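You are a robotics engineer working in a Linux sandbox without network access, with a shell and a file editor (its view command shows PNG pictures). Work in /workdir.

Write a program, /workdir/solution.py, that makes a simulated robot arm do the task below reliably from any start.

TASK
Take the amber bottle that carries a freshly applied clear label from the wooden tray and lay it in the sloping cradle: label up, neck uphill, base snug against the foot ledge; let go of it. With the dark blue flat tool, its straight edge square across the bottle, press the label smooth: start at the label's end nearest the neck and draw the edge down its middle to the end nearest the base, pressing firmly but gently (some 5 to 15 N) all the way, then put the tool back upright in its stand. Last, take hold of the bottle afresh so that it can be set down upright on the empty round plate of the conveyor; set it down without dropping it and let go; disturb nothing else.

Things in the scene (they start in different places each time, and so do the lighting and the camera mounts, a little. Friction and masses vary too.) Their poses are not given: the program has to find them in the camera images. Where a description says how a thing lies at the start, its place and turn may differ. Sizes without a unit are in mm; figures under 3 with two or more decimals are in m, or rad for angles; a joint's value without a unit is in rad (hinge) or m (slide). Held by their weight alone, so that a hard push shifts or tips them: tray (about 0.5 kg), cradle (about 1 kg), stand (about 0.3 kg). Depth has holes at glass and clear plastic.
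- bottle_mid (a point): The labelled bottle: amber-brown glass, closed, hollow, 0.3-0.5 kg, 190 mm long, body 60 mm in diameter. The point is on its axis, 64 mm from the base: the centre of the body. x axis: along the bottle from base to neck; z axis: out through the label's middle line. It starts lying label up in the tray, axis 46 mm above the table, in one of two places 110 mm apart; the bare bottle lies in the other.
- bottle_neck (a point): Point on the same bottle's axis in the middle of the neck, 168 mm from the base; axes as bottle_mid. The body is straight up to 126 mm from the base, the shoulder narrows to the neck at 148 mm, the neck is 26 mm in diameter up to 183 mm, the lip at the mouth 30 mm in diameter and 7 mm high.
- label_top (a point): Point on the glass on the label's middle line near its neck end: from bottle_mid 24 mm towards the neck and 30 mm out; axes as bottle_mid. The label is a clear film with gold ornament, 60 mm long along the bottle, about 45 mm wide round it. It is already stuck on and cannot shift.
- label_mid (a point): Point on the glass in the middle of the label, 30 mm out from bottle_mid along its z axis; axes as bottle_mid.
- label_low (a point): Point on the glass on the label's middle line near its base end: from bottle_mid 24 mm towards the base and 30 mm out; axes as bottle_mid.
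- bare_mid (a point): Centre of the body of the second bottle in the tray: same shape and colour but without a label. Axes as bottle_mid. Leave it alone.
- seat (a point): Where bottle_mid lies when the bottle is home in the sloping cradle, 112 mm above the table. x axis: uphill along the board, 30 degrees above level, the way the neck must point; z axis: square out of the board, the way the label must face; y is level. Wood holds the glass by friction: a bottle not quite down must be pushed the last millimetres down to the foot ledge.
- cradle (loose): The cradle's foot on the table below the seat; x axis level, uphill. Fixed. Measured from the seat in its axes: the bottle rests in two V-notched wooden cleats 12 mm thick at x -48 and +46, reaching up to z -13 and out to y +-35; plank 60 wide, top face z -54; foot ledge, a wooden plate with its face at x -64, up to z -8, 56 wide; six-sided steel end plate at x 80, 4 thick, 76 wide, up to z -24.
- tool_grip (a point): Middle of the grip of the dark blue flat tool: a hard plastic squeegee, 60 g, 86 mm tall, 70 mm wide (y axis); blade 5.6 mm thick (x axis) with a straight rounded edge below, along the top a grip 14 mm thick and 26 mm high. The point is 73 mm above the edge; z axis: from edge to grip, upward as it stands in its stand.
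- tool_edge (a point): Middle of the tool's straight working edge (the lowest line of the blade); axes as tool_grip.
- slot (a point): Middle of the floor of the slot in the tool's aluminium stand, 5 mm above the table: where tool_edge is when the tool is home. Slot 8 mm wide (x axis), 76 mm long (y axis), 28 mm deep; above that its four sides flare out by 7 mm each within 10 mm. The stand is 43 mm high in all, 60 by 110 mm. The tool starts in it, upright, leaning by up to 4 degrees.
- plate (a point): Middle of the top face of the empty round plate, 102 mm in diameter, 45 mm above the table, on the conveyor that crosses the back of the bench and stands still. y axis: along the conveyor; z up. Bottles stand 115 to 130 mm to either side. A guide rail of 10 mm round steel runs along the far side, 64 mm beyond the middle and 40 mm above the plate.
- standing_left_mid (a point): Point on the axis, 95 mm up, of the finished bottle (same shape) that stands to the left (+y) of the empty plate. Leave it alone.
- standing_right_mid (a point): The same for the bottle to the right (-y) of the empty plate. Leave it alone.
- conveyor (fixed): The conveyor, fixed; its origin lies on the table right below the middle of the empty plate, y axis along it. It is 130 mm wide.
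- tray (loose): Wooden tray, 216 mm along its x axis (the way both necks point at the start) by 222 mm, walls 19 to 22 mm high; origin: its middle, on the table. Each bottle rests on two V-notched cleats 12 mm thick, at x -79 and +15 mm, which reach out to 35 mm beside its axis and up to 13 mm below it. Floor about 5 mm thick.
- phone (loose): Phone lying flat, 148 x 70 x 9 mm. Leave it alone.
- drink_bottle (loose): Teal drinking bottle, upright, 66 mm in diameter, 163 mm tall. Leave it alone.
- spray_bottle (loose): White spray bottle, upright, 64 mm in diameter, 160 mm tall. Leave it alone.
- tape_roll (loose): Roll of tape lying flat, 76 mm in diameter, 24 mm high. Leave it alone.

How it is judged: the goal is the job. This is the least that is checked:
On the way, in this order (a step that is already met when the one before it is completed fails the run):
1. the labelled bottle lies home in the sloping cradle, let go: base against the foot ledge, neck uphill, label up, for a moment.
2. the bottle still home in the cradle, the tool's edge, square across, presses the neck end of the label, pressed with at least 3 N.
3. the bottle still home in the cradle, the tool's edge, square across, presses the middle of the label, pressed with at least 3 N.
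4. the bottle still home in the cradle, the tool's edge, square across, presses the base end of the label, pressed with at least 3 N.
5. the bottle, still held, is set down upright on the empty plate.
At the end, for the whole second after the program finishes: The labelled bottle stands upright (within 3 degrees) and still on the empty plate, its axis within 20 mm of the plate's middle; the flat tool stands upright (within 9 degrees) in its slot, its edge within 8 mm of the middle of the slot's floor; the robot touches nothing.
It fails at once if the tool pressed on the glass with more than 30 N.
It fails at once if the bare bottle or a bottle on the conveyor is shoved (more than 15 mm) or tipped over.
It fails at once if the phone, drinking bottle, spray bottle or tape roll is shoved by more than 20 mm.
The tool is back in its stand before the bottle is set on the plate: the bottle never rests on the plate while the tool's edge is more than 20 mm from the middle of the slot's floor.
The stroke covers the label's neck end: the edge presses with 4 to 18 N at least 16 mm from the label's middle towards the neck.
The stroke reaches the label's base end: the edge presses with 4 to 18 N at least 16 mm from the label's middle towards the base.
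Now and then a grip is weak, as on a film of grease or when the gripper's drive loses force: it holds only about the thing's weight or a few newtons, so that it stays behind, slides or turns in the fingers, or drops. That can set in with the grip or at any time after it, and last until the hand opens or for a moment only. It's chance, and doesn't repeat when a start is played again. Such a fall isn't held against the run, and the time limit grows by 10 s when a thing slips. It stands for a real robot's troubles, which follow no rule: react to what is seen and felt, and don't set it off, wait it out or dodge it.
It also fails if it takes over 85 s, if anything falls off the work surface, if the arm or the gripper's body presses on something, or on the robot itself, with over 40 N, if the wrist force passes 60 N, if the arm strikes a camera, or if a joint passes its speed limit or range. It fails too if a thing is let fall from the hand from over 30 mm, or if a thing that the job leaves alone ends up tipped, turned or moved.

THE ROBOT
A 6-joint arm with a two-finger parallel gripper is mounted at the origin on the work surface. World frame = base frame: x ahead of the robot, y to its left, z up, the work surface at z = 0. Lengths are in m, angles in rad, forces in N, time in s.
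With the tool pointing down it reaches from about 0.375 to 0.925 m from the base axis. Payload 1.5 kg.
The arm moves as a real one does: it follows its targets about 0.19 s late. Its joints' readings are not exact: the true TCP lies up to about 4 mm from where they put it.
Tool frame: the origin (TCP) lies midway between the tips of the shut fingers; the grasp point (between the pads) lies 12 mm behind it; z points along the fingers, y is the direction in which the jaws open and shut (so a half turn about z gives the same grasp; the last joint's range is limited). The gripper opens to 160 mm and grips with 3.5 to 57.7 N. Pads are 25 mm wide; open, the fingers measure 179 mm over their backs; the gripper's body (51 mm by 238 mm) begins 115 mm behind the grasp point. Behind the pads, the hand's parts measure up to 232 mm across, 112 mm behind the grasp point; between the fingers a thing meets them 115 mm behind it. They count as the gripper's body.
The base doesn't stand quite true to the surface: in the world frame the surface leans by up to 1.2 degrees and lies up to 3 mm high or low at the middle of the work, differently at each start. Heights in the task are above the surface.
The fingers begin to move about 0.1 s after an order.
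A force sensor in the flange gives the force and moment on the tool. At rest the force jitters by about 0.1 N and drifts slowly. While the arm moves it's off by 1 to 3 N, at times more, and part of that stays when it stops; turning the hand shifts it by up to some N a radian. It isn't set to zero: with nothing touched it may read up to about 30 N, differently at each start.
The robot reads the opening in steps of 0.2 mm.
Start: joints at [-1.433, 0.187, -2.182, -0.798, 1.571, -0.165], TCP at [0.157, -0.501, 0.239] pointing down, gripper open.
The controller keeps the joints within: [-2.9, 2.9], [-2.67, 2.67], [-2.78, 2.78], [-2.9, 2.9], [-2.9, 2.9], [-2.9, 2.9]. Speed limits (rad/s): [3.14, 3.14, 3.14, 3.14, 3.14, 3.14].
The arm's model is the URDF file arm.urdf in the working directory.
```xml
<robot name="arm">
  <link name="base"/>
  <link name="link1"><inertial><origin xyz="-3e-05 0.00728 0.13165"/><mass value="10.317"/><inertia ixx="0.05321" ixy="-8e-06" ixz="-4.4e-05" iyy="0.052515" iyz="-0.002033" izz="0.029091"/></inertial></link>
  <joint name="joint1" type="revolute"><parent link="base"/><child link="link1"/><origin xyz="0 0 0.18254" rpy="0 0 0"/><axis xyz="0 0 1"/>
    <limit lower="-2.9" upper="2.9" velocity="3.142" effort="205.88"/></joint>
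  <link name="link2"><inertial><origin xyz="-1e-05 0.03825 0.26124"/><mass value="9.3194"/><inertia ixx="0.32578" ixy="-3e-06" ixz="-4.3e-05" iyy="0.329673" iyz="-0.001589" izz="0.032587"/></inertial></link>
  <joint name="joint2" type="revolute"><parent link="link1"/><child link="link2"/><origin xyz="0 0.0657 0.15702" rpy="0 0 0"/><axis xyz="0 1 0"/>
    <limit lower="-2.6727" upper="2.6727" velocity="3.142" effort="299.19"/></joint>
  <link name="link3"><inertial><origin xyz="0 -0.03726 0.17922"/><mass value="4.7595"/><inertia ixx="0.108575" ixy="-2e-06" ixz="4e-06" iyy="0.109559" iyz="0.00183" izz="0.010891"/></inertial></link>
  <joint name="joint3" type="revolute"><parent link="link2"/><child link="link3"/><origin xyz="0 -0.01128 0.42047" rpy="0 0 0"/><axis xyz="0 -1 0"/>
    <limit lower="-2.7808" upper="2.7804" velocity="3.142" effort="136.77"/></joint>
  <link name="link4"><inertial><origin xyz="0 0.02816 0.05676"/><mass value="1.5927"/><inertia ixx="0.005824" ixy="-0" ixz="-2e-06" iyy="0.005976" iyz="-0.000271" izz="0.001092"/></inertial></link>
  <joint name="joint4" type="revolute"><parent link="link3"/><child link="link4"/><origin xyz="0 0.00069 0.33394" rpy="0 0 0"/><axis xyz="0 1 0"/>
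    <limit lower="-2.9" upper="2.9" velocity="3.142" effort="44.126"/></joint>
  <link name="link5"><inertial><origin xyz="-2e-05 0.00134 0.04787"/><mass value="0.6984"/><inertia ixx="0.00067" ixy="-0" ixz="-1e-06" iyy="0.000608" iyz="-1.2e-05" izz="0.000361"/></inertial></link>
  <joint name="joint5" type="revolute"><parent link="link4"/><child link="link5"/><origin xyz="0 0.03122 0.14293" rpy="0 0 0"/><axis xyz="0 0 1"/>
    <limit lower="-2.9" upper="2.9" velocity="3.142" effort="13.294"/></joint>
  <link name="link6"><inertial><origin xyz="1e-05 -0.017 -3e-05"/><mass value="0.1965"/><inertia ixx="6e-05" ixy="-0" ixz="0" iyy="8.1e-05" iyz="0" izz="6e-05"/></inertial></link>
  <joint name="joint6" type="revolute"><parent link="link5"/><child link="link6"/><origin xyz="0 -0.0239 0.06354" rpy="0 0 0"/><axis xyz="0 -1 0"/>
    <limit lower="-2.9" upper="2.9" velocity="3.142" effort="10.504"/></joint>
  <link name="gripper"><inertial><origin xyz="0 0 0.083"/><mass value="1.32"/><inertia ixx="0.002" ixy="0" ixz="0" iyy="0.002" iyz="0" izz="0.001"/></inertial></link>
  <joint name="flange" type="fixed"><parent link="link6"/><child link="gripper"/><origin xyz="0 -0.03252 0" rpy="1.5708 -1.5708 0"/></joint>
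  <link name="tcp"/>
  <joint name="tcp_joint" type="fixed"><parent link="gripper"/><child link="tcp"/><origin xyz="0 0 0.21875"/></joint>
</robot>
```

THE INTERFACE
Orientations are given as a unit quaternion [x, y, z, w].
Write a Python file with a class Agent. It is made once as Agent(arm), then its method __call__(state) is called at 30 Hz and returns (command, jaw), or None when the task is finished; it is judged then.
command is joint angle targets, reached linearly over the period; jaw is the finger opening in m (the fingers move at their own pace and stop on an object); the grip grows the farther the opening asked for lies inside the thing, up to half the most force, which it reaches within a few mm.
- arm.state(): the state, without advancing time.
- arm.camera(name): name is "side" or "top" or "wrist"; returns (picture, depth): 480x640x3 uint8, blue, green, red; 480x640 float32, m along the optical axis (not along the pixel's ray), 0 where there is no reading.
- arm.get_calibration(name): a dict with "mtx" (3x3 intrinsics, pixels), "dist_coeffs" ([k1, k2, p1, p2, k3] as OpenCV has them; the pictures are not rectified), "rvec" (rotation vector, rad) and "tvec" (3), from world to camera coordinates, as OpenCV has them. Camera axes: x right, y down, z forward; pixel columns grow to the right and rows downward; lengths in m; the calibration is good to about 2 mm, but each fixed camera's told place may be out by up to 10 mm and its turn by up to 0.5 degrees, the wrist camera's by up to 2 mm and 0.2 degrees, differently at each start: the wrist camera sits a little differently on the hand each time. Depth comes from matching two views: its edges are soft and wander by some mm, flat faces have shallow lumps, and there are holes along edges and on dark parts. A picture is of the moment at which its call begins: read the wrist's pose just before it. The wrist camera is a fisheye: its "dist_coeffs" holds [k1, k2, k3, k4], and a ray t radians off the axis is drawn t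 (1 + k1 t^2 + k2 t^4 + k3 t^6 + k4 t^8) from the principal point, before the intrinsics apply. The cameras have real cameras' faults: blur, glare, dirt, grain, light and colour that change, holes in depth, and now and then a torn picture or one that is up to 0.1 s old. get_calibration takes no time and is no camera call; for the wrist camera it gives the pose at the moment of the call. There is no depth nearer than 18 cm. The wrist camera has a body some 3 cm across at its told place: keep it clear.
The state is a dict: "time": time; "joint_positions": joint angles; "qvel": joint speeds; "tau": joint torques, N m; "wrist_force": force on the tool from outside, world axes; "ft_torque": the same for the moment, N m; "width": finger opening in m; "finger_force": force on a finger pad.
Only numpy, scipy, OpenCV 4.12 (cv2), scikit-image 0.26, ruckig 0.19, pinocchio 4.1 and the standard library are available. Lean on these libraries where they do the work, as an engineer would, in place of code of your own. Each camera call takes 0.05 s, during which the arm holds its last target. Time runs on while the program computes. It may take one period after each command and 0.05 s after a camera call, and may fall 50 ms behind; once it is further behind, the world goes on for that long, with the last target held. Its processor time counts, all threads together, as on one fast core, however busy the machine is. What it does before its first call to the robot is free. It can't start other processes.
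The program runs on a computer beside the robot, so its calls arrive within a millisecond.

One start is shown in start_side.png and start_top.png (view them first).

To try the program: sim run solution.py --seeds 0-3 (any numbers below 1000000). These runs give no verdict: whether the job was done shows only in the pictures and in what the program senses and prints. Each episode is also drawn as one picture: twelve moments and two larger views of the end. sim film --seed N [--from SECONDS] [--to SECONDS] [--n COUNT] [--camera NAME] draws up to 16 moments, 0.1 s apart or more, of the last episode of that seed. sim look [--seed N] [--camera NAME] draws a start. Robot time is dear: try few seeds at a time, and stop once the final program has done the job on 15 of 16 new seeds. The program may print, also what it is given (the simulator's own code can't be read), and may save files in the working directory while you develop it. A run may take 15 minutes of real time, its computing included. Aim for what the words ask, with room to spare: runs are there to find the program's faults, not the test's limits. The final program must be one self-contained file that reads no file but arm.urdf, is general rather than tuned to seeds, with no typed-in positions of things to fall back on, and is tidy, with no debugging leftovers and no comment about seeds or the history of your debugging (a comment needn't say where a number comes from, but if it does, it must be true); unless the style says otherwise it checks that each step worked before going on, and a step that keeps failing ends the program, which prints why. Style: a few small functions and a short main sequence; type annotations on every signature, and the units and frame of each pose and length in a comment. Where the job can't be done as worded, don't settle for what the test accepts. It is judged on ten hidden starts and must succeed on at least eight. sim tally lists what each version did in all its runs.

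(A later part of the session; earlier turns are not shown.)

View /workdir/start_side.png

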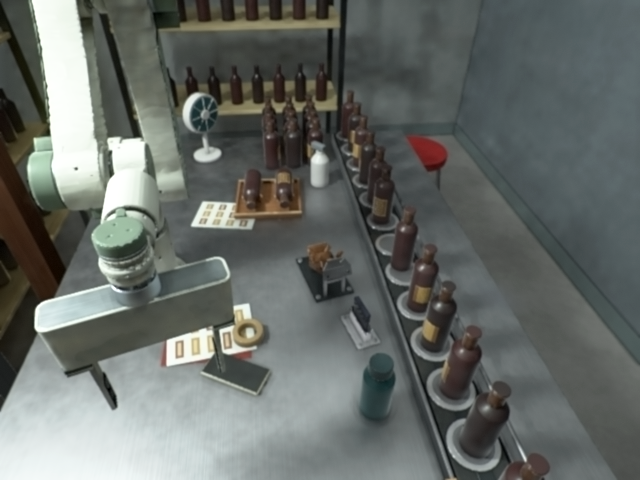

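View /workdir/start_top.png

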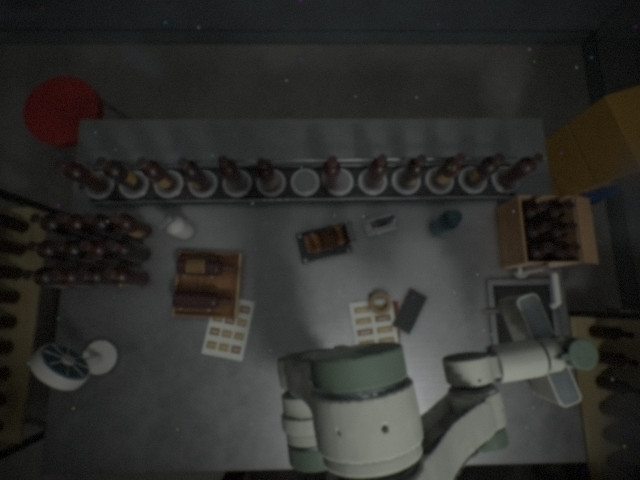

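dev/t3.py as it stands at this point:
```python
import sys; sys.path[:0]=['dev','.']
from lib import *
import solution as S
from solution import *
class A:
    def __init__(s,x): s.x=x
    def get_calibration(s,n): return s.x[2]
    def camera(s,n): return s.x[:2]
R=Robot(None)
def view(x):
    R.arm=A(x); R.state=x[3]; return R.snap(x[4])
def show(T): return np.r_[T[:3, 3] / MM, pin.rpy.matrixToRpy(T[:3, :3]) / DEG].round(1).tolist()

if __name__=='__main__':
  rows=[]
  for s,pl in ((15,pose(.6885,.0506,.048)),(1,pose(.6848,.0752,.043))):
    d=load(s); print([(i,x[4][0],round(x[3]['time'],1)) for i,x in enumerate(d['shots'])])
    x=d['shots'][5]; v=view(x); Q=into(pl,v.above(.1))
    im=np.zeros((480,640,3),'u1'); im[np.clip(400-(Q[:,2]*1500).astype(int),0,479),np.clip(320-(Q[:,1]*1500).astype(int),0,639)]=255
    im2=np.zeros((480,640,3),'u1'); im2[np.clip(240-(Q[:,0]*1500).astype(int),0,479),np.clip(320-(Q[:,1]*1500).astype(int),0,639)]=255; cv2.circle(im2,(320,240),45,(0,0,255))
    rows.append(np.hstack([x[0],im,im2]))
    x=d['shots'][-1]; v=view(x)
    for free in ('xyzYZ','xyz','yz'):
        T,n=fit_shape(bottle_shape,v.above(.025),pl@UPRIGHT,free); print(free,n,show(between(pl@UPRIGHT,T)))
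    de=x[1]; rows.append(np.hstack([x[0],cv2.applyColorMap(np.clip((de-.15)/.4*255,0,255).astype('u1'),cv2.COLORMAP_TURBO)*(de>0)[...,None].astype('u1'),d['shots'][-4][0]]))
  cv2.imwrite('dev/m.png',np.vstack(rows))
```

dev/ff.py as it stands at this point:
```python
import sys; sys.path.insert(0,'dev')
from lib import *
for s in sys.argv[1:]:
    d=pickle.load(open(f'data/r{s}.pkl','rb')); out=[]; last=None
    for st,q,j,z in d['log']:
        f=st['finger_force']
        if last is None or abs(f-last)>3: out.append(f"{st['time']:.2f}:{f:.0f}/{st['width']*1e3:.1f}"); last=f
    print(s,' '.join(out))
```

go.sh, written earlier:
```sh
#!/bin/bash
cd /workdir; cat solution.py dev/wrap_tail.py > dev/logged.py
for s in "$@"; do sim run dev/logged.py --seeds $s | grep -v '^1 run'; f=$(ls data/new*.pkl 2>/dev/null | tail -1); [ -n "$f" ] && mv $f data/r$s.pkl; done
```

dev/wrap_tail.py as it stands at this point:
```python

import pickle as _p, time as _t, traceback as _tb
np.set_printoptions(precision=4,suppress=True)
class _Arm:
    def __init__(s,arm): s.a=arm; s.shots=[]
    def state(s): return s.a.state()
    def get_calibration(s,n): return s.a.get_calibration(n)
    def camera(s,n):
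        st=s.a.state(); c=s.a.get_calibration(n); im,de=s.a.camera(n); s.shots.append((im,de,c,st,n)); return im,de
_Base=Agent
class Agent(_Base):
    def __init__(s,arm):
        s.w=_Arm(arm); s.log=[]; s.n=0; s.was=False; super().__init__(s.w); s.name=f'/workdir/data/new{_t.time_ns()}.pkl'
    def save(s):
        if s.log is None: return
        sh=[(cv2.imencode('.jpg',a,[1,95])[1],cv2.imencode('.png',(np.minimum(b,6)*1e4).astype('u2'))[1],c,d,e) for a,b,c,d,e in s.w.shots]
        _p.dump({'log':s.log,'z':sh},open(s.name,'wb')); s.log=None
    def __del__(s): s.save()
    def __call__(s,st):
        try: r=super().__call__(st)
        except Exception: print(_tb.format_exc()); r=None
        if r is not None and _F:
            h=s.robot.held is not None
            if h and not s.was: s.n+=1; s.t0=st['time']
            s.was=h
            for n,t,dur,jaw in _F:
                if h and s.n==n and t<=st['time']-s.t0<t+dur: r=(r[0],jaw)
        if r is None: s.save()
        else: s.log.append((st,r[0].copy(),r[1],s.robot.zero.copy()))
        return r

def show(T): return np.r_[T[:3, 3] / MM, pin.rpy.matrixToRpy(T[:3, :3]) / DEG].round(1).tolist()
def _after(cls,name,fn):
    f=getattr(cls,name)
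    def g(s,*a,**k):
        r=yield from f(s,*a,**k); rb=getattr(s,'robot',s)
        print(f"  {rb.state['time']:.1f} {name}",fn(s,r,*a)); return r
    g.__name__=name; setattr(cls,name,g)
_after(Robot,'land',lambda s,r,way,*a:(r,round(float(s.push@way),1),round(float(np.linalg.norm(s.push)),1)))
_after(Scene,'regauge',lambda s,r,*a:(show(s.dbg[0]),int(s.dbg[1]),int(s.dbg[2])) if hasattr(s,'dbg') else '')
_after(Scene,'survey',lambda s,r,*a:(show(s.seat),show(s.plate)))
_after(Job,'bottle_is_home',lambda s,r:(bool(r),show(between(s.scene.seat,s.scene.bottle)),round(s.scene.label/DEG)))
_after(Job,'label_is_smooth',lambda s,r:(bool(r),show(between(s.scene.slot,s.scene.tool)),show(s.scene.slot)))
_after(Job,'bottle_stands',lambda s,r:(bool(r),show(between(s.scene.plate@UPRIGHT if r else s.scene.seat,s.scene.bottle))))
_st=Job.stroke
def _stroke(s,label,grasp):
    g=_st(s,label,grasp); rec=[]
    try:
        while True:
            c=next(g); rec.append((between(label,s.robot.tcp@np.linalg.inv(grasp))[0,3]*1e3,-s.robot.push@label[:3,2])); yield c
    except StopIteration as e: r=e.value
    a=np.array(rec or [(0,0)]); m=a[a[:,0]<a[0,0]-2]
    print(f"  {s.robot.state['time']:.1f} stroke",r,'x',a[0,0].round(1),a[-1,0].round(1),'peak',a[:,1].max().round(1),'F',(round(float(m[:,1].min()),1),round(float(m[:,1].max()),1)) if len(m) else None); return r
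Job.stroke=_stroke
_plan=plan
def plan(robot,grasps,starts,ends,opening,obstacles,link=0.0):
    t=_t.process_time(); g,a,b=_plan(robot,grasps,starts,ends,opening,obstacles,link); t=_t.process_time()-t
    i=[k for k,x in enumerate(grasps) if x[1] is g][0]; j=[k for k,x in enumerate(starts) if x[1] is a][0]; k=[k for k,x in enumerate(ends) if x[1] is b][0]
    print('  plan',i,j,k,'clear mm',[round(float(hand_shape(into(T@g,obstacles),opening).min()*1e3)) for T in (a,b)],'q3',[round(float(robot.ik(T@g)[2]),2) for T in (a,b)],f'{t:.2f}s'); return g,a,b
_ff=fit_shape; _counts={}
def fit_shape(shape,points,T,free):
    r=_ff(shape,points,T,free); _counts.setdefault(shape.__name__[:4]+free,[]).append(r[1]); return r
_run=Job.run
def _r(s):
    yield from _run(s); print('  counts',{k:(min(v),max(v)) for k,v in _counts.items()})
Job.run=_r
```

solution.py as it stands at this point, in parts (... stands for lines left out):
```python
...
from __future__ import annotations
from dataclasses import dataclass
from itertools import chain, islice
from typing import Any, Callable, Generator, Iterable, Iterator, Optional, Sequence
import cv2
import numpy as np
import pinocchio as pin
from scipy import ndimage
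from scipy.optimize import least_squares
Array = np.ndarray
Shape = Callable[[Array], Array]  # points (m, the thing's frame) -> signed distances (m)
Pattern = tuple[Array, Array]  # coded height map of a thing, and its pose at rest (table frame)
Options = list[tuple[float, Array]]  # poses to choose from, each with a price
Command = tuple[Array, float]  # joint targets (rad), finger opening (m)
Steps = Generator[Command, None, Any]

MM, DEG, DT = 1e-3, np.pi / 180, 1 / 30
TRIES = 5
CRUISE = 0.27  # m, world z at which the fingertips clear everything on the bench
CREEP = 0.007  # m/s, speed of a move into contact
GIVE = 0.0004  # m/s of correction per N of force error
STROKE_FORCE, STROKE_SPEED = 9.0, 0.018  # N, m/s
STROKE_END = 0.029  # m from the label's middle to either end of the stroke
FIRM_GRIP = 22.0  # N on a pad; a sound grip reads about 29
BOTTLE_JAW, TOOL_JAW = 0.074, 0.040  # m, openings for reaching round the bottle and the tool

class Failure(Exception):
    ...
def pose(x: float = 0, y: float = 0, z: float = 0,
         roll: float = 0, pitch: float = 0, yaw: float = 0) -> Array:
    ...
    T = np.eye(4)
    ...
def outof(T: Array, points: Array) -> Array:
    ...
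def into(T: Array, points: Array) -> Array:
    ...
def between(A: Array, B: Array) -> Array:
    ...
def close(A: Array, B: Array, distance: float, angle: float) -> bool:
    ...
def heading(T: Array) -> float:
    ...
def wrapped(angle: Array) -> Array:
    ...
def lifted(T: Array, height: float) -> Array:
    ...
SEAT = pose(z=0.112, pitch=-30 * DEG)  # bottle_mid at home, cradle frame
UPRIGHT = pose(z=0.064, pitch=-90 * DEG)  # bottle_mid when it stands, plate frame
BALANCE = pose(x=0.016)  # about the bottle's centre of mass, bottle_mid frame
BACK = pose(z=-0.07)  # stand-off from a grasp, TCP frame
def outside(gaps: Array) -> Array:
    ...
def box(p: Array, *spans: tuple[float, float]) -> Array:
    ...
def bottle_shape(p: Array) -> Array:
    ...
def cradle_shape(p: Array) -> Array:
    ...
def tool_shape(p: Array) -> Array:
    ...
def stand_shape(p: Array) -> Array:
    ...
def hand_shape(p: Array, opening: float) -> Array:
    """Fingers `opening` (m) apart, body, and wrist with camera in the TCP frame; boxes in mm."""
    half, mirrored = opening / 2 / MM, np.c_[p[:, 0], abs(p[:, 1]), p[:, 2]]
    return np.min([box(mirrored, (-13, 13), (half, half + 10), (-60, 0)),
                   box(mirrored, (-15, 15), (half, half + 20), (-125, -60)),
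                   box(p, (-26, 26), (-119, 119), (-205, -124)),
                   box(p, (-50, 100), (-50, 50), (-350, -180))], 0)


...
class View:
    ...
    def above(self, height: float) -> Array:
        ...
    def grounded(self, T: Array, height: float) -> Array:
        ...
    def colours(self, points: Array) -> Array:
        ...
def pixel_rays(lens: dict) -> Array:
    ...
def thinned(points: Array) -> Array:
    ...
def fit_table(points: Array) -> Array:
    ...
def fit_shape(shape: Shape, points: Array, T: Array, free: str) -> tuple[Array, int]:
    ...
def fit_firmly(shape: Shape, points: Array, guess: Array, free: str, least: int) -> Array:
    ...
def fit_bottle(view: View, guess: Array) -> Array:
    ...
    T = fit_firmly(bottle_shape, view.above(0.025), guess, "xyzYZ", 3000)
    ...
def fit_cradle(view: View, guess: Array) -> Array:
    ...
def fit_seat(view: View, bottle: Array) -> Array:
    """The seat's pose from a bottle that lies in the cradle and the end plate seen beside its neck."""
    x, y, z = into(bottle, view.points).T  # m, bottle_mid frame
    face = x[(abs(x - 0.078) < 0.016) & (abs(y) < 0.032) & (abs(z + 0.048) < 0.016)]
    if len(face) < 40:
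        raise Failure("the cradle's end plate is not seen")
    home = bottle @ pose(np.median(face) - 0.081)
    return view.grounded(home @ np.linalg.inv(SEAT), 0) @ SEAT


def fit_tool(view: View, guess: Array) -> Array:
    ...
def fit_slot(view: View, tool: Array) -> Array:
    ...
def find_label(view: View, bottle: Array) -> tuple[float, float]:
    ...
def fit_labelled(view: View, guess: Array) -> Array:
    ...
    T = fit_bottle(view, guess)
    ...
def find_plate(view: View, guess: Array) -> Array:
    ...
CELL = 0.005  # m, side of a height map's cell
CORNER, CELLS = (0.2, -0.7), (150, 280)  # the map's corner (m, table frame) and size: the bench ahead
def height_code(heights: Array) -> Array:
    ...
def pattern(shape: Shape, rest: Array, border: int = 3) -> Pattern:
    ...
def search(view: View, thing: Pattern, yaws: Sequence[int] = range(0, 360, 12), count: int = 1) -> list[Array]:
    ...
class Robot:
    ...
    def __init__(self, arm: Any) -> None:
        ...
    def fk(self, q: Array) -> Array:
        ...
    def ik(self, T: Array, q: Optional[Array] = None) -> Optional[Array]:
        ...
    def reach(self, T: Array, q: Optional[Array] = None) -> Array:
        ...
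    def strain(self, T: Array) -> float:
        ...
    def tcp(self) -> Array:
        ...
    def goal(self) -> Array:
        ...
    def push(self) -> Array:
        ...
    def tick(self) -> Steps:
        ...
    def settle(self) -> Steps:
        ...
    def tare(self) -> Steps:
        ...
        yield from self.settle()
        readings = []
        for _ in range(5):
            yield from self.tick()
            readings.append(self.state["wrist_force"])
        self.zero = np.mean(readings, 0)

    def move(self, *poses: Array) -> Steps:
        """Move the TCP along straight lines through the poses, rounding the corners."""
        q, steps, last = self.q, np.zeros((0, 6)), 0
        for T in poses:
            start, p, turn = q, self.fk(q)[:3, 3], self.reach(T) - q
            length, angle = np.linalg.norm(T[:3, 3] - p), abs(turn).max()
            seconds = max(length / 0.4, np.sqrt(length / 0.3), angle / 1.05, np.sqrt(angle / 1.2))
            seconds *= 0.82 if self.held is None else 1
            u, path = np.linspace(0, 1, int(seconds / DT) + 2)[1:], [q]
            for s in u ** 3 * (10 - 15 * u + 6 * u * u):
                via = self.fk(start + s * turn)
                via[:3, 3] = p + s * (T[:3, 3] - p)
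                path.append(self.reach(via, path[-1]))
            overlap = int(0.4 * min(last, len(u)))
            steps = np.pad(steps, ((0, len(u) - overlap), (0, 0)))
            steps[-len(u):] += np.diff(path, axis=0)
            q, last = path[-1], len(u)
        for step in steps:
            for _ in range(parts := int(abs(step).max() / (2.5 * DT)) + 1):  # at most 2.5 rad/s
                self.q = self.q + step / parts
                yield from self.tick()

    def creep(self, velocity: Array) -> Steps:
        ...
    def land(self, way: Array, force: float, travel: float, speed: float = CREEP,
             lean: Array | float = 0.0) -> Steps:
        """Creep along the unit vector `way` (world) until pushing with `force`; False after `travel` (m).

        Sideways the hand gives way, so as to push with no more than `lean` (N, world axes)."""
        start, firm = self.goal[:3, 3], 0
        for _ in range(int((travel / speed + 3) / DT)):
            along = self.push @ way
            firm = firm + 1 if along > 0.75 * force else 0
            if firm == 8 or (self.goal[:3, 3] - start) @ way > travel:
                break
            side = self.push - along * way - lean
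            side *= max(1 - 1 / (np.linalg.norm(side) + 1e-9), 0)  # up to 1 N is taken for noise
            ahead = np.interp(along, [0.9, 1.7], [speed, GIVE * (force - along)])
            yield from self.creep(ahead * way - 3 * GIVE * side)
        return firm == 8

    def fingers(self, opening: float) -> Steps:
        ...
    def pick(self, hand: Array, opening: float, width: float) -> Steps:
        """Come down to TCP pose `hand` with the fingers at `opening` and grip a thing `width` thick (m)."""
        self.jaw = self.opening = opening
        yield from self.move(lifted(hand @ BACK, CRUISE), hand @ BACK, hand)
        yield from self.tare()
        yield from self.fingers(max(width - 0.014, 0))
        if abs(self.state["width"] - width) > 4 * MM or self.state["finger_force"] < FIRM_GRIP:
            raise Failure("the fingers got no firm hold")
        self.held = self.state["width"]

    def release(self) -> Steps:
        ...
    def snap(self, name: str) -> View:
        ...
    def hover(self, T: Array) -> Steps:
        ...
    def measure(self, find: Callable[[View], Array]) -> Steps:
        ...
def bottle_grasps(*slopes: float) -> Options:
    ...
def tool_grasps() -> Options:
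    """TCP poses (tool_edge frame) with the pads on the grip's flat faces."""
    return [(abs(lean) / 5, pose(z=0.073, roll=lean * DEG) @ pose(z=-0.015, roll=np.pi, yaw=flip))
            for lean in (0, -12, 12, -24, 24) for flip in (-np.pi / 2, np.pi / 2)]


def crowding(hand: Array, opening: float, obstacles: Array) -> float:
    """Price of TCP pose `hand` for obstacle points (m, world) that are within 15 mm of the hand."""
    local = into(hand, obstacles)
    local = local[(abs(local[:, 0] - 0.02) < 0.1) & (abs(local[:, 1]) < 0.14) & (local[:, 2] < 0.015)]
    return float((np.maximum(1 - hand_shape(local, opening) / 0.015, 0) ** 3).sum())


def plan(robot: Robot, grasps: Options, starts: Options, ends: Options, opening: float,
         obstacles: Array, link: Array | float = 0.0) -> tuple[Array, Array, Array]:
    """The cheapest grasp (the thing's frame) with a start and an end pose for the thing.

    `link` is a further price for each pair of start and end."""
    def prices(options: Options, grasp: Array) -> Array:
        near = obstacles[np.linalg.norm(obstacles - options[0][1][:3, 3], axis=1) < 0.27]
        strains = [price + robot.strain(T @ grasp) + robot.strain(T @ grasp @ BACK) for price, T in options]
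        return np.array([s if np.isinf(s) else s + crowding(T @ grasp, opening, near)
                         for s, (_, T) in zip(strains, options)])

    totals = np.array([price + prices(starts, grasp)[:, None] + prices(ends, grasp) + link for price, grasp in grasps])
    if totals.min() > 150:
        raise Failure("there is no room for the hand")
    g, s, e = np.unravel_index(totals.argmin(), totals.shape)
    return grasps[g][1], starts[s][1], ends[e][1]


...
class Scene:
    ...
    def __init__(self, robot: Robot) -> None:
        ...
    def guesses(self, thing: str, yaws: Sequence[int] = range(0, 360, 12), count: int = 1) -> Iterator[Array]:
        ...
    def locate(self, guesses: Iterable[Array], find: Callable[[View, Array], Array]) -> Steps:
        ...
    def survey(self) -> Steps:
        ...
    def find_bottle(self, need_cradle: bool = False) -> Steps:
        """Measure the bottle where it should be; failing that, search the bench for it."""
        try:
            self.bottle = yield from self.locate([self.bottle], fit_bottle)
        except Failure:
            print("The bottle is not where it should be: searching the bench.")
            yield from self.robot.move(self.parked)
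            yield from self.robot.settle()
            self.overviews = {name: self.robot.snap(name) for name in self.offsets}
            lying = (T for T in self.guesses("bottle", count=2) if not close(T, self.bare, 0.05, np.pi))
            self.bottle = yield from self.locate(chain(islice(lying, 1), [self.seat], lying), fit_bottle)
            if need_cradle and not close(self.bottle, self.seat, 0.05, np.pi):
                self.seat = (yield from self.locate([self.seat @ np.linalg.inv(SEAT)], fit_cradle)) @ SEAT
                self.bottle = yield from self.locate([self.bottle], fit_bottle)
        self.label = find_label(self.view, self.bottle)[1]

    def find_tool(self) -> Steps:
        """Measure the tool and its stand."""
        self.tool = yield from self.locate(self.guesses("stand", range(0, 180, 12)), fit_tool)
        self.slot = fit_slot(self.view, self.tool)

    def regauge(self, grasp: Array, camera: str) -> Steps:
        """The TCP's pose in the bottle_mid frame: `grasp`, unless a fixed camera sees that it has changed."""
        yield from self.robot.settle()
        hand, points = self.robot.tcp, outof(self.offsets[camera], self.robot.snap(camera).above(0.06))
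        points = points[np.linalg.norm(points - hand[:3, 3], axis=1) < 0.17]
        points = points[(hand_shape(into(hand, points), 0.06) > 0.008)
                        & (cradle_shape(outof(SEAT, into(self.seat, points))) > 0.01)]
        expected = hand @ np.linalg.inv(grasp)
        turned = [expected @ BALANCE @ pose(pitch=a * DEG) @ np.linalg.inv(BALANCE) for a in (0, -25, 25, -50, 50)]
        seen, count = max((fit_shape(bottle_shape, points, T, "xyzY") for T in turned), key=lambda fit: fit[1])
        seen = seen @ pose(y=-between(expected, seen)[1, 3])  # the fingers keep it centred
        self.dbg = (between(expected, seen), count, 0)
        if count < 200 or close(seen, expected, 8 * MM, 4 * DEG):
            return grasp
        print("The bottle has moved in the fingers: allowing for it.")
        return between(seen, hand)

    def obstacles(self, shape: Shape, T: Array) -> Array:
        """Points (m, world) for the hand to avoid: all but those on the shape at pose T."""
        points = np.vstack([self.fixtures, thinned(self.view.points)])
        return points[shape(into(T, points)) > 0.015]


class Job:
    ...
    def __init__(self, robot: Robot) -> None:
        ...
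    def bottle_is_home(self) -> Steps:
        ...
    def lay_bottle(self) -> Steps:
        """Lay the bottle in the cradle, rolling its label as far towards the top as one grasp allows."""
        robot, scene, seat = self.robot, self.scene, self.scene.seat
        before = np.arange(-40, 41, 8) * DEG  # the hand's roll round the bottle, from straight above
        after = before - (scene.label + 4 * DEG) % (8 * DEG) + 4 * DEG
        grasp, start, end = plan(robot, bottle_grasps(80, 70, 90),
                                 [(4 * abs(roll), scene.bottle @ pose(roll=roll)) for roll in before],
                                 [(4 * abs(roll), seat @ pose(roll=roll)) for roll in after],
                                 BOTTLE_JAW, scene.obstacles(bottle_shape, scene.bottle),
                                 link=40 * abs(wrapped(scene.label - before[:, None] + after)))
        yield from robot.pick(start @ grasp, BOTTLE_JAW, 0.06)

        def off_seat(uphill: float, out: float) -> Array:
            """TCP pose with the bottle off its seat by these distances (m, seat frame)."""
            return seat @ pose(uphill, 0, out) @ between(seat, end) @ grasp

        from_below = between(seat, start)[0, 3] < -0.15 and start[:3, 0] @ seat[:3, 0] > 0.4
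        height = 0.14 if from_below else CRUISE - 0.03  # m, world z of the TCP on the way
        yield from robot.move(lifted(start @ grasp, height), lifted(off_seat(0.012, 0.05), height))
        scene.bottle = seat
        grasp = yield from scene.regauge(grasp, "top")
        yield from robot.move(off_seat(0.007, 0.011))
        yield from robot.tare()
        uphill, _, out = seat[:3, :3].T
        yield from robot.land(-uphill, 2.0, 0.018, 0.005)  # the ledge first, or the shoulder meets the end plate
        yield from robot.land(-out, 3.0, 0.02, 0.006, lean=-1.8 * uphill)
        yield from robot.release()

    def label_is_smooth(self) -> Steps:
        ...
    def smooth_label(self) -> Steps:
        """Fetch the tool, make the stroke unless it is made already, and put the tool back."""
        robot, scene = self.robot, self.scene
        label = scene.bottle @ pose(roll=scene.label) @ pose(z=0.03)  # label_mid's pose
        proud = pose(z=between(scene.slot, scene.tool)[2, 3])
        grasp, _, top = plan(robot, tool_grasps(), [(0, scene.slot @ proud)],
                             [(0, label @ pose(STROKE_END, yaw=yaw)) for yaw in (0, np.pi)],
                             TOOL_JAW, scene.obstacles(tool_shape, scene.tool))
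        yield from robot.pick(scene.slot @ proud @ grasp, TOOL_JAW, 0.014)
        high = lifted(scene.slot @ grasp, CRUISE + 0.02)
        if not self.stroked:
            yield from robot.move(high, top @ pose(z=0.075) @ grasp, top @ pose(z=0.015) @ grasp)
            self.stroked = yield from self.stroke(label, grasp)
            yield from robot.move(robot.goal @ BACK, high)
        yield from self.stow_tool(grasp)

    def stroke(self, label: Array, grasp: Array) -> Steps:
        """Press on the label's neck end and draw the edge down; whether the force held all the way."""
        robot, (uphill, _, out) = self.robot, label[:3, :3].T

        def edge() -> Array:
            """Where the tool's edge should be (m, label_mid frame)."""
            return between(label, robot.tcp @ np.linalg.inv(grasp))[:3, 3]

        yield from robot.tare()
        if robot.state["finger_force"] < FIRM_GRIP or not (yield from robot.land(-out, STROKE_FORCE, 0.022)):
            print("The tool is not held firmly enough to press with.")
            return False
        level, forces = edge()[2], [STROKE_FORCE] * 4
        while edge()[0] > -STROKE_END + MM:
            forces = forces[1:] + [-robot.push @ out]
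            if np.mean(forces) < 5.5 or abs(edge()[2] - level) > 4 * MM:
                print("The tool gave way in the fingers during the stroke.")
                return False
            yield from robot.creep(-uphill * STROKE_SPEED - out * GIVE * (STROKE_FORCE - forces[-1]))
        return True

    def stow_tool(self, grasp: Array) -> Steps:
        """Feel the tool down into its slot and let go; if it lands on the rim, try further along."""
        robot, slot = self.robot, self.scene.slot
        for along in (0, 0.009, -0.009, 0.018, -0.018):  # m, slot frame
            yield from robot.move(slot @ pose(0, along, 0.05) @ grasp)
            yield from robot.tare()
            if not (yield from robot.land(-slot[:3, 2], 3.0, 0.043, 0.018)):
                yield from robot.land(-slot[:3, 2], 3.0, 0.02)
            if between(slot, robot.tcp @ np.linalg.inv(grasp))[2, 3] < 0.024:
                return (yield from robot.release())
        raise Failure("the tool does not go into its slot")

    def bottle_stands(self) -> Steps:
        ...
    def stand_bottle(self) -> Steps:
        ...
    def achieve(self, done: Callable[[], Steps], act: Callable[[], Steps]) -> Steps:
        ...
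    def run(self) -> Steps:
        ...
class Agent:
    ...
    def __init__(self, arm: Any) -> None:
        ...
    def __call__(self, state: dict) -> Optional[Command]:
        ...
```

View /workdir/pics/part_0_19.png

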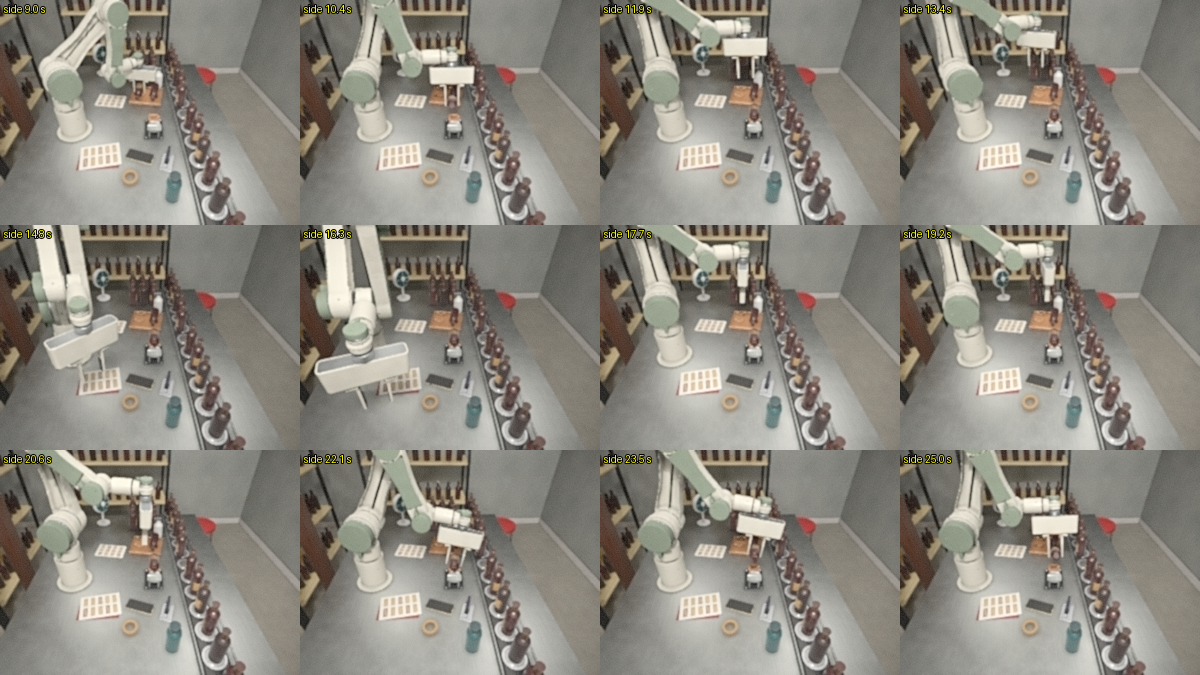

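```bash
cd /workdir; python3 - <<'E'
s=open('solution.py').read()
def rep(a,b):
    global s
    assert s.count(a)==1,a
    s=s.replace(a,b)
rep('''    home = bottle @ pose(np.median(face) - 0.081)
    return view.grounded(home @ np.linalg.inv(SEAT), 0) @ SEAT
''','''    return view.grounded(bottle @ pose(np.median(face) - 0.081), 0) @ SEAT
''')
rep('''        try:
            self.bottle = yield from self.locate([self.bottle], fit_bottle)
''','''        hand = self.robot.tcp[:3, 3]
        fell_short = np.linalg.norm(hand - self.seat[:3, 3]) < np.linalg.norm(hand - self.bottle[:3, 3]) - 0.03
        try:
            self.bottle = yield from self.locate([self.seat if fell_short else self.bottle], fit_bottle)
'''.replace('fell_short','near_cradle'))
a=s.index("    def regauge(self"); b=s.index("    def obstacles(")
s=s[:a]+'''    def regauge(self, grasp: Array, camera: str) -> Steps:
        """The TCP's pose in the bottle_mid frame: `grasp`, unless a fixed camera twice sees it changed."""
        yield from self.robot.settle()
        hand = self.robot.tcp
        expected = hand @ np.linalg.inv(grasp)
        turned = [expected @ BALANCE @ pose(pitch=a * DEG) @ np.linalg.inv(BALANCE) for a in (0, -25, 25, -50, 50)]
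        for _ in range(2):
            points = outof(self.offsets[camera], self.robot.snap(camera).above(0.06))
            points = points[np.linalg.norm(points - hand[:3, 3], axis=1) < 0.17]
            points = points[(hand_shape(into(hand, points), 0.06) > 0.008)
                            & (cradle_shape(outof(SEAT, into(self.seat, points))) > 0.01)]
            seen, count = max((fit_shape(bottle_shape, points, T, "xyzY") for T in turned), key=lambda fit: fit[1])
            seen = seen @ pose(y=-between(expected, seen)[1, 3])  # the fingers keep it centred
            if count < 200 or close(seen, expected, 8 * MM, 4 * DEG):
                return grasp
        print("The bottle has moved in the fingers: allowing for it.")
        return between(seen, hand)

'''+s[b:]
rep("robot.land(-out, STROKE_FORCE, 0.022)","robot.land(-out, 7.0, 0.022)")
rep("np.mean(forces) < 5.5","np.mean(forces) < 5")
rep("CREEP = 0.007","CREEP = 0.006")
rep("3.0, 0.02, 0.006, lean","3.0, 0.02, lean")
rep("top @ pose(z=0.015) @ grasp","top @ pose(z=0.012) @ grasp"); rep("7.0, 0.022","7.0, 0.02")
open('solution.py','w').write(s)
s=open('dev/wrap_tail.py').read()
rep("lambda s,r,*a:(show(s.dbg[0]),int(s.dbg[1]),int(s.dbg[2])) if hasattr(s,'dbg') else ''","lambda s,r,g,c:(show(g@np.linalg.inv(r)),max(_counts['bottxyzY'][-5:]))")
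rep("f'{t:.2f}s')","(into(b@g,obstacles)[hand_shape(into(b@g,obstacles),opening).argmin()]*1e3).round(),f'{t:.2f}s')")
open('dev/wrap_tail.py','w').write(s)
E
FAULT="[(1,0.95,1,0.07)]" dev/go.sh 15 | cut -c1-200;  FAULT="[(3,1.3,1,0.07)]" dev/go.sh 20 | cut -c1-200
```

```text
seed 15: stopped at 40.91 s: the arm or the gripper's body pressed on something with over 40 N (gripper body/arm wrist3 on conveyor_c11) (40.91 s, 1.88 s of it while the program computed)
  peaks (forces smoothed over 0.04 s; joint_speed as a share of its limit): {'wrist_N': 43.15, 'joint_speed': 0.69}
  printed:
      5.8 survey ([466.6, -119.7, 111.9, 0.3, -28.9, -98.8], [688.3, 50.5, 48.6, 1.2, -0.4, -0.0])
      6.5 bottle_is_home (False, [-457.9, -181.0, 187.0, 18.1, 24.1, 40.5], 0)
      plan 0 5 5 clear mm [9, 15] q3 [-2.34, -2.46] [27. 35.  4.] 0.08s
    Trouble in lay_bottle: the thing slipped out of the fingers.
    The bottle is not where it should be: searching the bench.
      20.0 bottle_is_home (False, [-207.8, -69.1, 24.0, 8.5, 28.7, 18.4], 10)
      plan 0 5 4 clear mm [9, 12] q3 [-2.58, -2.31] [ 24. -32.  -9.] 0.08s
    Trouble in lay_bottle: the thing slipped out of the fingers.
      25.8 bottle_is_home (False, [-206.5, -69.4, 22.8, 8.6, 29.2, 18.5], 10)
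      plan 0 5 4 clear mm [8, 13] q3 [-2.58, -2.31] [ 26. -33. -11.] 0.08s
      30.3 regauge ([0.0, 0.0, 0.0, -0.0, 0.0, 0.0], 332)
      33.6 land (True, 4.3, 4.5)
      36.0 land (True, 6.1, 6.9)
      38.0 bottle_is_home (True, [0.1, 0.0, 0.4, -0.5, 0.2, 0.0], 0)
      39.6 label_is_smooth (False, [0.9, 0.0, -0.7, 0.0, 0.0, 0.0], [547.9, -372.6, 1.3, -1.2, 0.4, 163.2])
      plan 1 0 0 clear mm [3, 58] q3 [-1.88, -2.36] [-1. 28. 58.] 0.02s
    Trouble in smooth_label: the hand ran into something.
seed 15 drawn, picture: /workdir/pics/film_29_15.png
seed 20: ran (59.95 s, 3.2 s of it while the program computed)
  peaks (forces smoothed over 0.04 s; joint_speed as a share of its limit): {'wrist_N': 6.27, 'joint_speed': 0.7}
  printed:
      6.8 survey ([501.0, -43.7, 117.5, 0.9, -30.8, -76.1], [679.3, -14.3, 52.4, -0.5, -0.9, 0.0])
      7.3 bottle_is_home (False, [-281.6, 90.7, 85.3, -12.3, 28.3, -23.1], 0)
      plan 0 5 5 clear mm [9, 11] q3 [-2.23, -2.45] [ 23. -33.  -2.] 0.09s
      12.4 regauge ([0.0, 0.0, 0.0, -0.0, 0.0, 0.0], 294)
      15.9 land (True, 3.2, 3.2)
      18.1 land (True, 2.6, 3.1)
      20.2 bottle_is_home (True, [0.1, 0.0, -0.1, -1.1, -0.1, 0.0], 2)
      21.9 label_is_smooth (False, [0.6, 0.0, -0.7, 0.0, 0.0, 0.0], [458.1, -235.3, 11.8, 0.2, 1.2, 164.8])
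      plan 1 0 0 clear mm [53, 61] q3 [-2.37, -2.46] [ 5. 39. 60.] 0.02s
      31.4 land (False, 1.2, 1.3)
    The tool is not held firmly enough to press with.
      31.4 stroke False x 26.1 29.0 peak 6.0 F None
      37.0 land (False, 0.7, 1.1)
      43.3 land (False, 2.1, 2.1)
      45.6 label_is_smooth (False, [0.3, -0.0, -0.7, -0.0, 0.0, 0.0], [459.9, -231.5, 11.8, 0.2, 1.2, 164.9])
      plan 1 0 0 clear mm [55, 91] q3 [-2.37, -2.46] [ 9. 76. 78.] 0.02s
    Trouble in smooth_label: the thing slipped out of the fingers.
    Trouble in smooth_label: no tool is seen near [ 0.46 -0.23  0.01].
    Trouble in smooth_label: no tool is seen near [ 0.46 -0.23  0.01].
    Trouble in smooth_label: no tool is seen near [ 0.46 -0.23  0.01].
    Trouble in smooth_label: no tool is seen near [ 0.46 -0.23  0.01].
    Stopped: smooth_label keeps failing.
      counts {'cradxyZ': (9658, 10207), 'cradxy': (613, 743), 'bottxyzYZ': (7884, 12575), 'bottxyzY': (214, 294), 'toolxyzZ': (0, 1081), 'stanx': (2717, 2738)}
seed 20 drawn, picture: /workdir/pics/film_30_20.png
```

```bash
cd /workdir; cat > dev/t6.py <<'E'
import sys; sys.path[:0]=['dev','.']
from t3 import *
D=load(15); d=D['shots']; print([(i,x[4][0],round(x[3]['time'],1)) for i,x in enumerate(d)])
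for st,q,j,z in D['log'][-24::3]: print(st['time'],show(fk(st['joint_positions'])),st['wrist_force']-z)
top=view(d[0]); c=fit_cradle(view(d[2]),search(top,pattern(cradle_shape,pose()))[0])
off=c@np.linalg.inv(fit_shape(cradle_shape,top.above(.025),top.grounded(c,0),'xy')[0])
H=fk(D['log'][-1][0]['joint_positions'])
im=np.zeros((600,1400,3),'u1')
for P,col in ((outof(off,top.above(.14)),(0,255,0)),(view(d[-1]).above(.14),(255,255,255))):
    Q=into(H,P); Q=Q[(abs(Q[:,0])<.14)&(abs(Q[:,1])<.2)]
    im[np.clip(300-(Q[:,0]*2000).astype(int),0,599),np.clip(400+(Q[:,1]*2000).astype(int),0,799)]=col
    Q=Q[abs(Q[:,0])<.04]; im[np.clip(500+(Q[:,2]*2000).astype(int),0,599),np.clip(1100+(Q[:,1]*1500).astype(int),800,1399)]=col
cv2.rectangle(im,(162,249),(638,351),(0,0,255)); cv2.rectangle(im,(1100-178,100),(1100+178,500-254),(0,0,255))
de=d[-1][1]
cv2.imwrite('dev/m.png',np.vstack([im,np.hstack([d[-1][0],cv2.applyColorMap(np.clip((de-.15)/.4*255,0,255).astype('u1'),cv2.COLORMAP_TURBO)*(de>0)[...,None].astype('u1'),np.zeros((480,120,3),'u1')])]))
E
python3 dev/t6.py
```

View /workdir/dev/m.png

```text
[(0, 't', 0.0), (1, 's', 0.1), (2, 'w', 2.0), (3, 'w', 2.2), (4, 'w', 3.6), (5, 'w', 3.7), (6, 'w', 5.7), (7, 'w', 5.8), (8, 'w', 6.4), (9, 'w', 6.5), (10, 'w', 12.9), (11, 'w', 12.9), (12, 'w', 13.0), (13, 'w', 13.1), (14, 't', 15.1), (15, 's', 15.1), (16, 'w', 17.4), (17, 'w', 17.5), (18, 'w', 18.7), (19, 'w', 18.8), (20, 'w', 19.9), (21, 'w', 20.0), (22, 'w', 25.7), (23, 'w', 25.8), (24, 't', 30.3), (25, 'w', 37.9), (26, 'w', 38.0), (27, 'w', 39.5), (28, 'w', 39.6)]
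40.1333 [556.7, -343.7, 270.3, -179.8, 0.6, -104.3] [-0.3437 -0.0367  4.9082]
40.2333 [550.6, -364.5, 268.9, -179.6, 0.7, -105.9] [-0.629  -1.2434  6.0751]
40.3333 [550.0, -374.7, 257.2, -179.0, 0.8, -106.5] [ 0.6508 -1.7754  7.2847]
40.4333 [549.8, -377.9, 226.3, -179.0, 0.9, -106.7] [ 0.4987 -1.1054  7.0462]
40.5333 [547.4, -376.8, 183.2, -179.6, 1.2, -106.8] [ 0.3352 -1.0353  3.4136]
40.6333 [545.0, -375.1, 147.3, 179.9, 1.4, -106.8] [-0.361  -0.1587  1.4091]
40.7333 [546.9, -376.5, 124.1, -179.7, 1.3, -106.8] [-0.0339  0.3722  4.7002]
40.8333 [551.2, -378.5, 100.4, -178.8, 1.2, -106.9] [-12.6782   8.011   42.1771]
```

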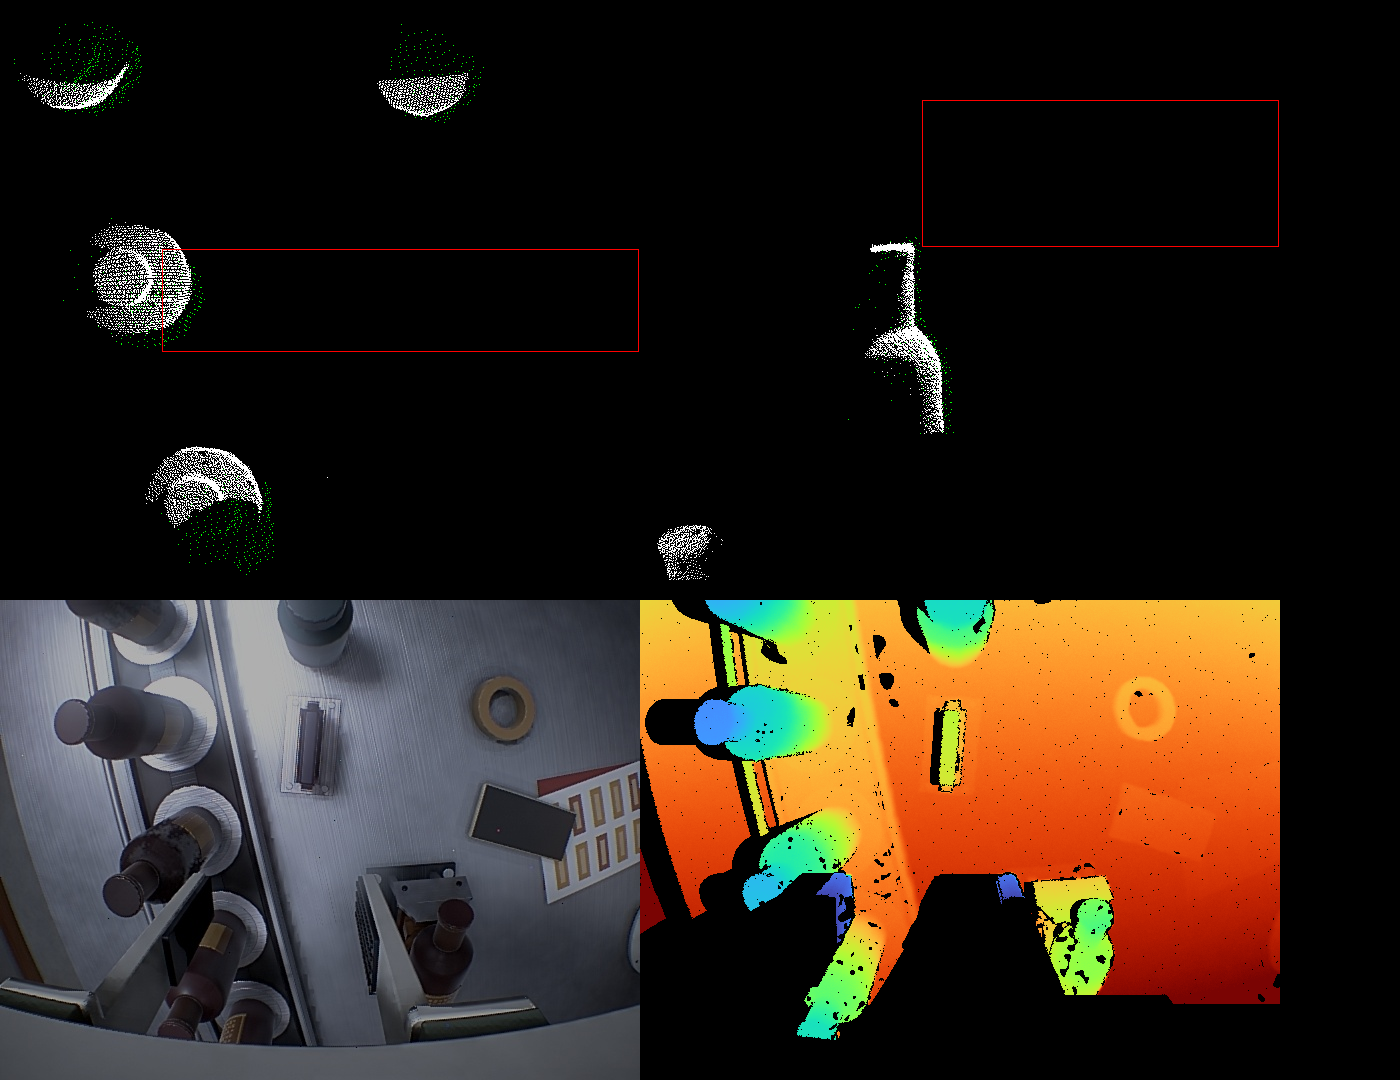

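```bash
cd /workdir; python3 dev/ff.py 15 20; python3 - <<'E'
s=open('solution.py').read()
def rep(a,b):
    global s
    assert s.count(a)==1,a
    s=s.replace(a,b)
rep('''and wrist with camera in the TCP frame; boxes in mm."""''','''and wrist with camera in the TCP frame; boxes in mm.

    The body is drawn 12 mm too large all round, to keep it well away from things."""''')
rep("box(p, (-26, 26), (-119, 119), (-205, -124))","box(p, (-38, 38), (-131, 131), (-205, -112))")
rep("(abs(local[:, 1]) < 0.14)","(abs(local[:, 1]) < 0.15)")
rep('''        return np.array([s if np.isinf(s) else s + crowding(T @ grasp, opening, near)
                         for s, (_, T) in zip(strains, options)])''','''        return np.array([s if np.isinf(s) else s + crowding(T @ grasp, opening, near)
                         + crowding(T @ grasp @ pose(z=-0.03), opening, near) for s, (_, T) in zip(strains, options)])''')
rep("totals.min() > 150","totals.min() > 250")
rep("(0, -12, 12, -24, 24)","range(-36, 37, 9)")
rep("abs(lean) / 5","abs(lean) / 10")
rep("def move(self, *poses: Array) -> Steps:\n        \"\"\"Move the TCP along straight lines through the poses, rounding the corners.\"\"\"","def move(self, *poses: Array, slow: float = 1.0) -> Steps:\n        \"\"\"Move the TCP along straight lines through the poses, rounding the corners; `slow` stretches the time.\"\"\"")
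rep("seconds *= 0.82 if self.held is None else 1","seconds *= slow * (0.82 if self.held is None else 1)")
rep('''hand @ BACK, hand)
''','''hand @ BACK)
        yield from self.move(hand, slow=2)
''')
rep("land(-slot[:3, 2], 3.0, 0.043","land(-slot[:3, 2], 2.2, 0.043"); rep("land(-slot[:3, 2], 3.0, 0.02)","land(-slot[:3, 2], 2.2, 0.018)")
rep("travel / speed + 3","travel / speed + 1.5")
open('solution.py','w').write(s)
E
FAULT="[(3,1.3,1,0.07)]" dev/go.sh 15 | cut -c1-200; dev/go.sh 1 | cut -c1-200
```

```text
15 0.00:0/159.9 9.53:29/59.6 10.73:0/61.8 23.06:29/59.1 23.26:20/59.1 23.32:16/59.1 23.56:4/55.2 23.59:0/50.6 28.38:29/59.1 36.09:0/61.3
20 0.00:0/159.9 10.36:29/59.6 18.24:0/61.8 24.19:29/14.0 29.69:12/14.0 29.76:9/14.0 43.46:0/16.2 47.92:29/14.0 49.48:0/16.2
seed 15: ran (54.33 s, 3.19 s of it while the program computed)
  peaks (forces smoothed over 0.04 s; joint_speed as a share of its limit): {'wrist_N': 6.74, 'joint_speed': 0.69}
  printed:
      5.8 survey ([466.8, -119.7, 111.9, 0.3, -28.9, -98.7], [687.7, 50.6, 48.3, 1.2, -0.3, -0.0])
      6.5 bottle_is_home (False, [-457.8, -179.9, 186.9, 18.0, 24.2, 40.2], 0)
      plan 0 5 5 clear mm [9, 14] q3 [-2.34, -2.46] [ 26. -33.  -2.] 0.13s
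      12.3 regauge ([0.0, 0.0, 0.0, -0.0, 0.0, 0.0], 331)
      15.8 land (True, 3.4, 3.4)
      18.0 land (True, 5.9, 6.6)
      20.0 bottle_is_home (True, [0.1, 0.0, 0.1, -0.5, 0.1, 0.0], 0)
      21.8 label_is_smooth (False, [1.6, -0.0, -0.6, 0.0, -0.0, 0.0], [547.8, -373.1, 1.1, -1.2, 0.4, 164.4])
      plan 3 0 0 clear mm [-7, 53] q3 [-1.68, -1.85] [36. 21. 47.] 0.06s
    The tool is not held firmly enough to press with.
      27.3 stroke False x 26.8 28.9 peak -0.6 F None
      32.5 land (False, -0.0, 0.5)
      36.0 land (True, 1.9, 2.0)
      38.7 label_is_smooth (False, [-2.1, 0.0, -0.6, 0.0, 0.0, 0.0], [547.4, -375.9, 1.1, -1.2, 0.4, 164.4])
      plan 3 0 0 clear mm [-6, 53] q3 [-1.67, -1.85] [ 33. -19.  50.] 0.07s
    Trouble in smooth_label: the thing slipped out of the fingers.
    Trouble in smooth_label: no tool is seen near [ 0.54 -0.37  0.  ].
    Trouble in smooth_label: no tool is seen near [ 0.54 -0.37  0.  ].
    Trouble in smooth_label: no tool is seen near [ 0.54 -0.37  0.  ].
    Trouble in smooth_label: no tool is seen near [ 0.54 -0.37  0.  ].
    Stopped: smooth_label keeps failing.
      counts {'cradxyZ': (9876, 10012), 'cradxy': (613, 741), 'bottxyzYZ': (8370, 12571), 'bottxyzY': (221, 331), 'toolxyzZ': (0, 1069), 'stanx': (2650, 2671)}
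seed 15 drawn, picture: /workdir/pics/film_31_15.png
seed 1: ran (60.09 s, 2.09 s of it while the program computed)
  peaks (forces smoothed over 0.04 s; joint_speed as a share of its limit): {'wrist_N': 8.81, 'joint_speed': 0.72}
  printed:
      6.9 survey ([512.8, -66.2, 112.6, -0.8, -30.0, -101.1], [684.1, 75.3, 42.8, 0.2, 0.7, -0.0])
      7.6 bottle_is_home (False, [-257.6, -107.1, 71.9, 5.6, 29.9, 9.9], -1)
      plan 0 5 5 clear mm [11, 12] q3 [-2.45, -2.31] [24. 32. -6.] 0.12s
      13.1 regauge ([0.0, 0.0, 0.0, -0.0, 0.0, 0.0], 328)
      16.2 land (True, 3.2, 3.2)
      18.5 land (True, 7.5, 8.1)
      20.6 bottle_is_home (True, [0.4, 0.0, 0.6, 0.7, -0.0, 0.0], 0)
      22.2 label_is_smooth (False, [-0.5, 0.0, -0.3, -0.0, 0.0, 0.0], [548.4, -278.7, 4.8, 0.2, 0.4, 27.9])
      plan 8 0 1 clear mm [8, 59] q3 [-2.03, -2.16] [  5. -29.  59.] 0.06s
      31.4 land (True, 7.6, 7.8)
      35.0 stroke True x 28.1 -27.6 peak 9.5 F (7.6, 9.5)
      40.3 land (False, 0.8, 1.3)
      41.9 land (True, 6.6, 6.8)
      44.2 label_is_smooth (True, [3.2, -0.0, -0.2, 0.0, 0.0, 0.0], [547.4, -276.0, 5.3, 0.3, 0.5, 28.1])
      45.5 bottle_stands (False, [1.3, -2.2, 0.9, 0.7, -0.2, 0.1])
      plan 4 3 13 clear mm [32, 10] q3 [-2.33, -2.04] [  48.  112. -111.] 0.17s
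      51.5 regauge ([0.0, -0.0, 0.0, 0.0, 0.0, 0.0], 701)
      55.5 land (True, 5.7, 5.8)
      58.5 bottle_stands (True, [0.6, -3.8, -3.0, 12.0, -0.0, 0.0])
    Done: the label is smoothed, the tool is in its stand and the bottle stands on the plate.
      counts {'cradxyZ': (9511, 9966), 'cradxy': (566, 681), 'bottxyzYZ': (8186, 12578), 'bottxyzY': (327, 701), 'toolxyzZ': (1040, 1082), 'stanx': (2680, 2962), 'bottxyz': (3852, 3878)}
seed 1 drawn, picture: /workdir/pics/film_32_1.png
```

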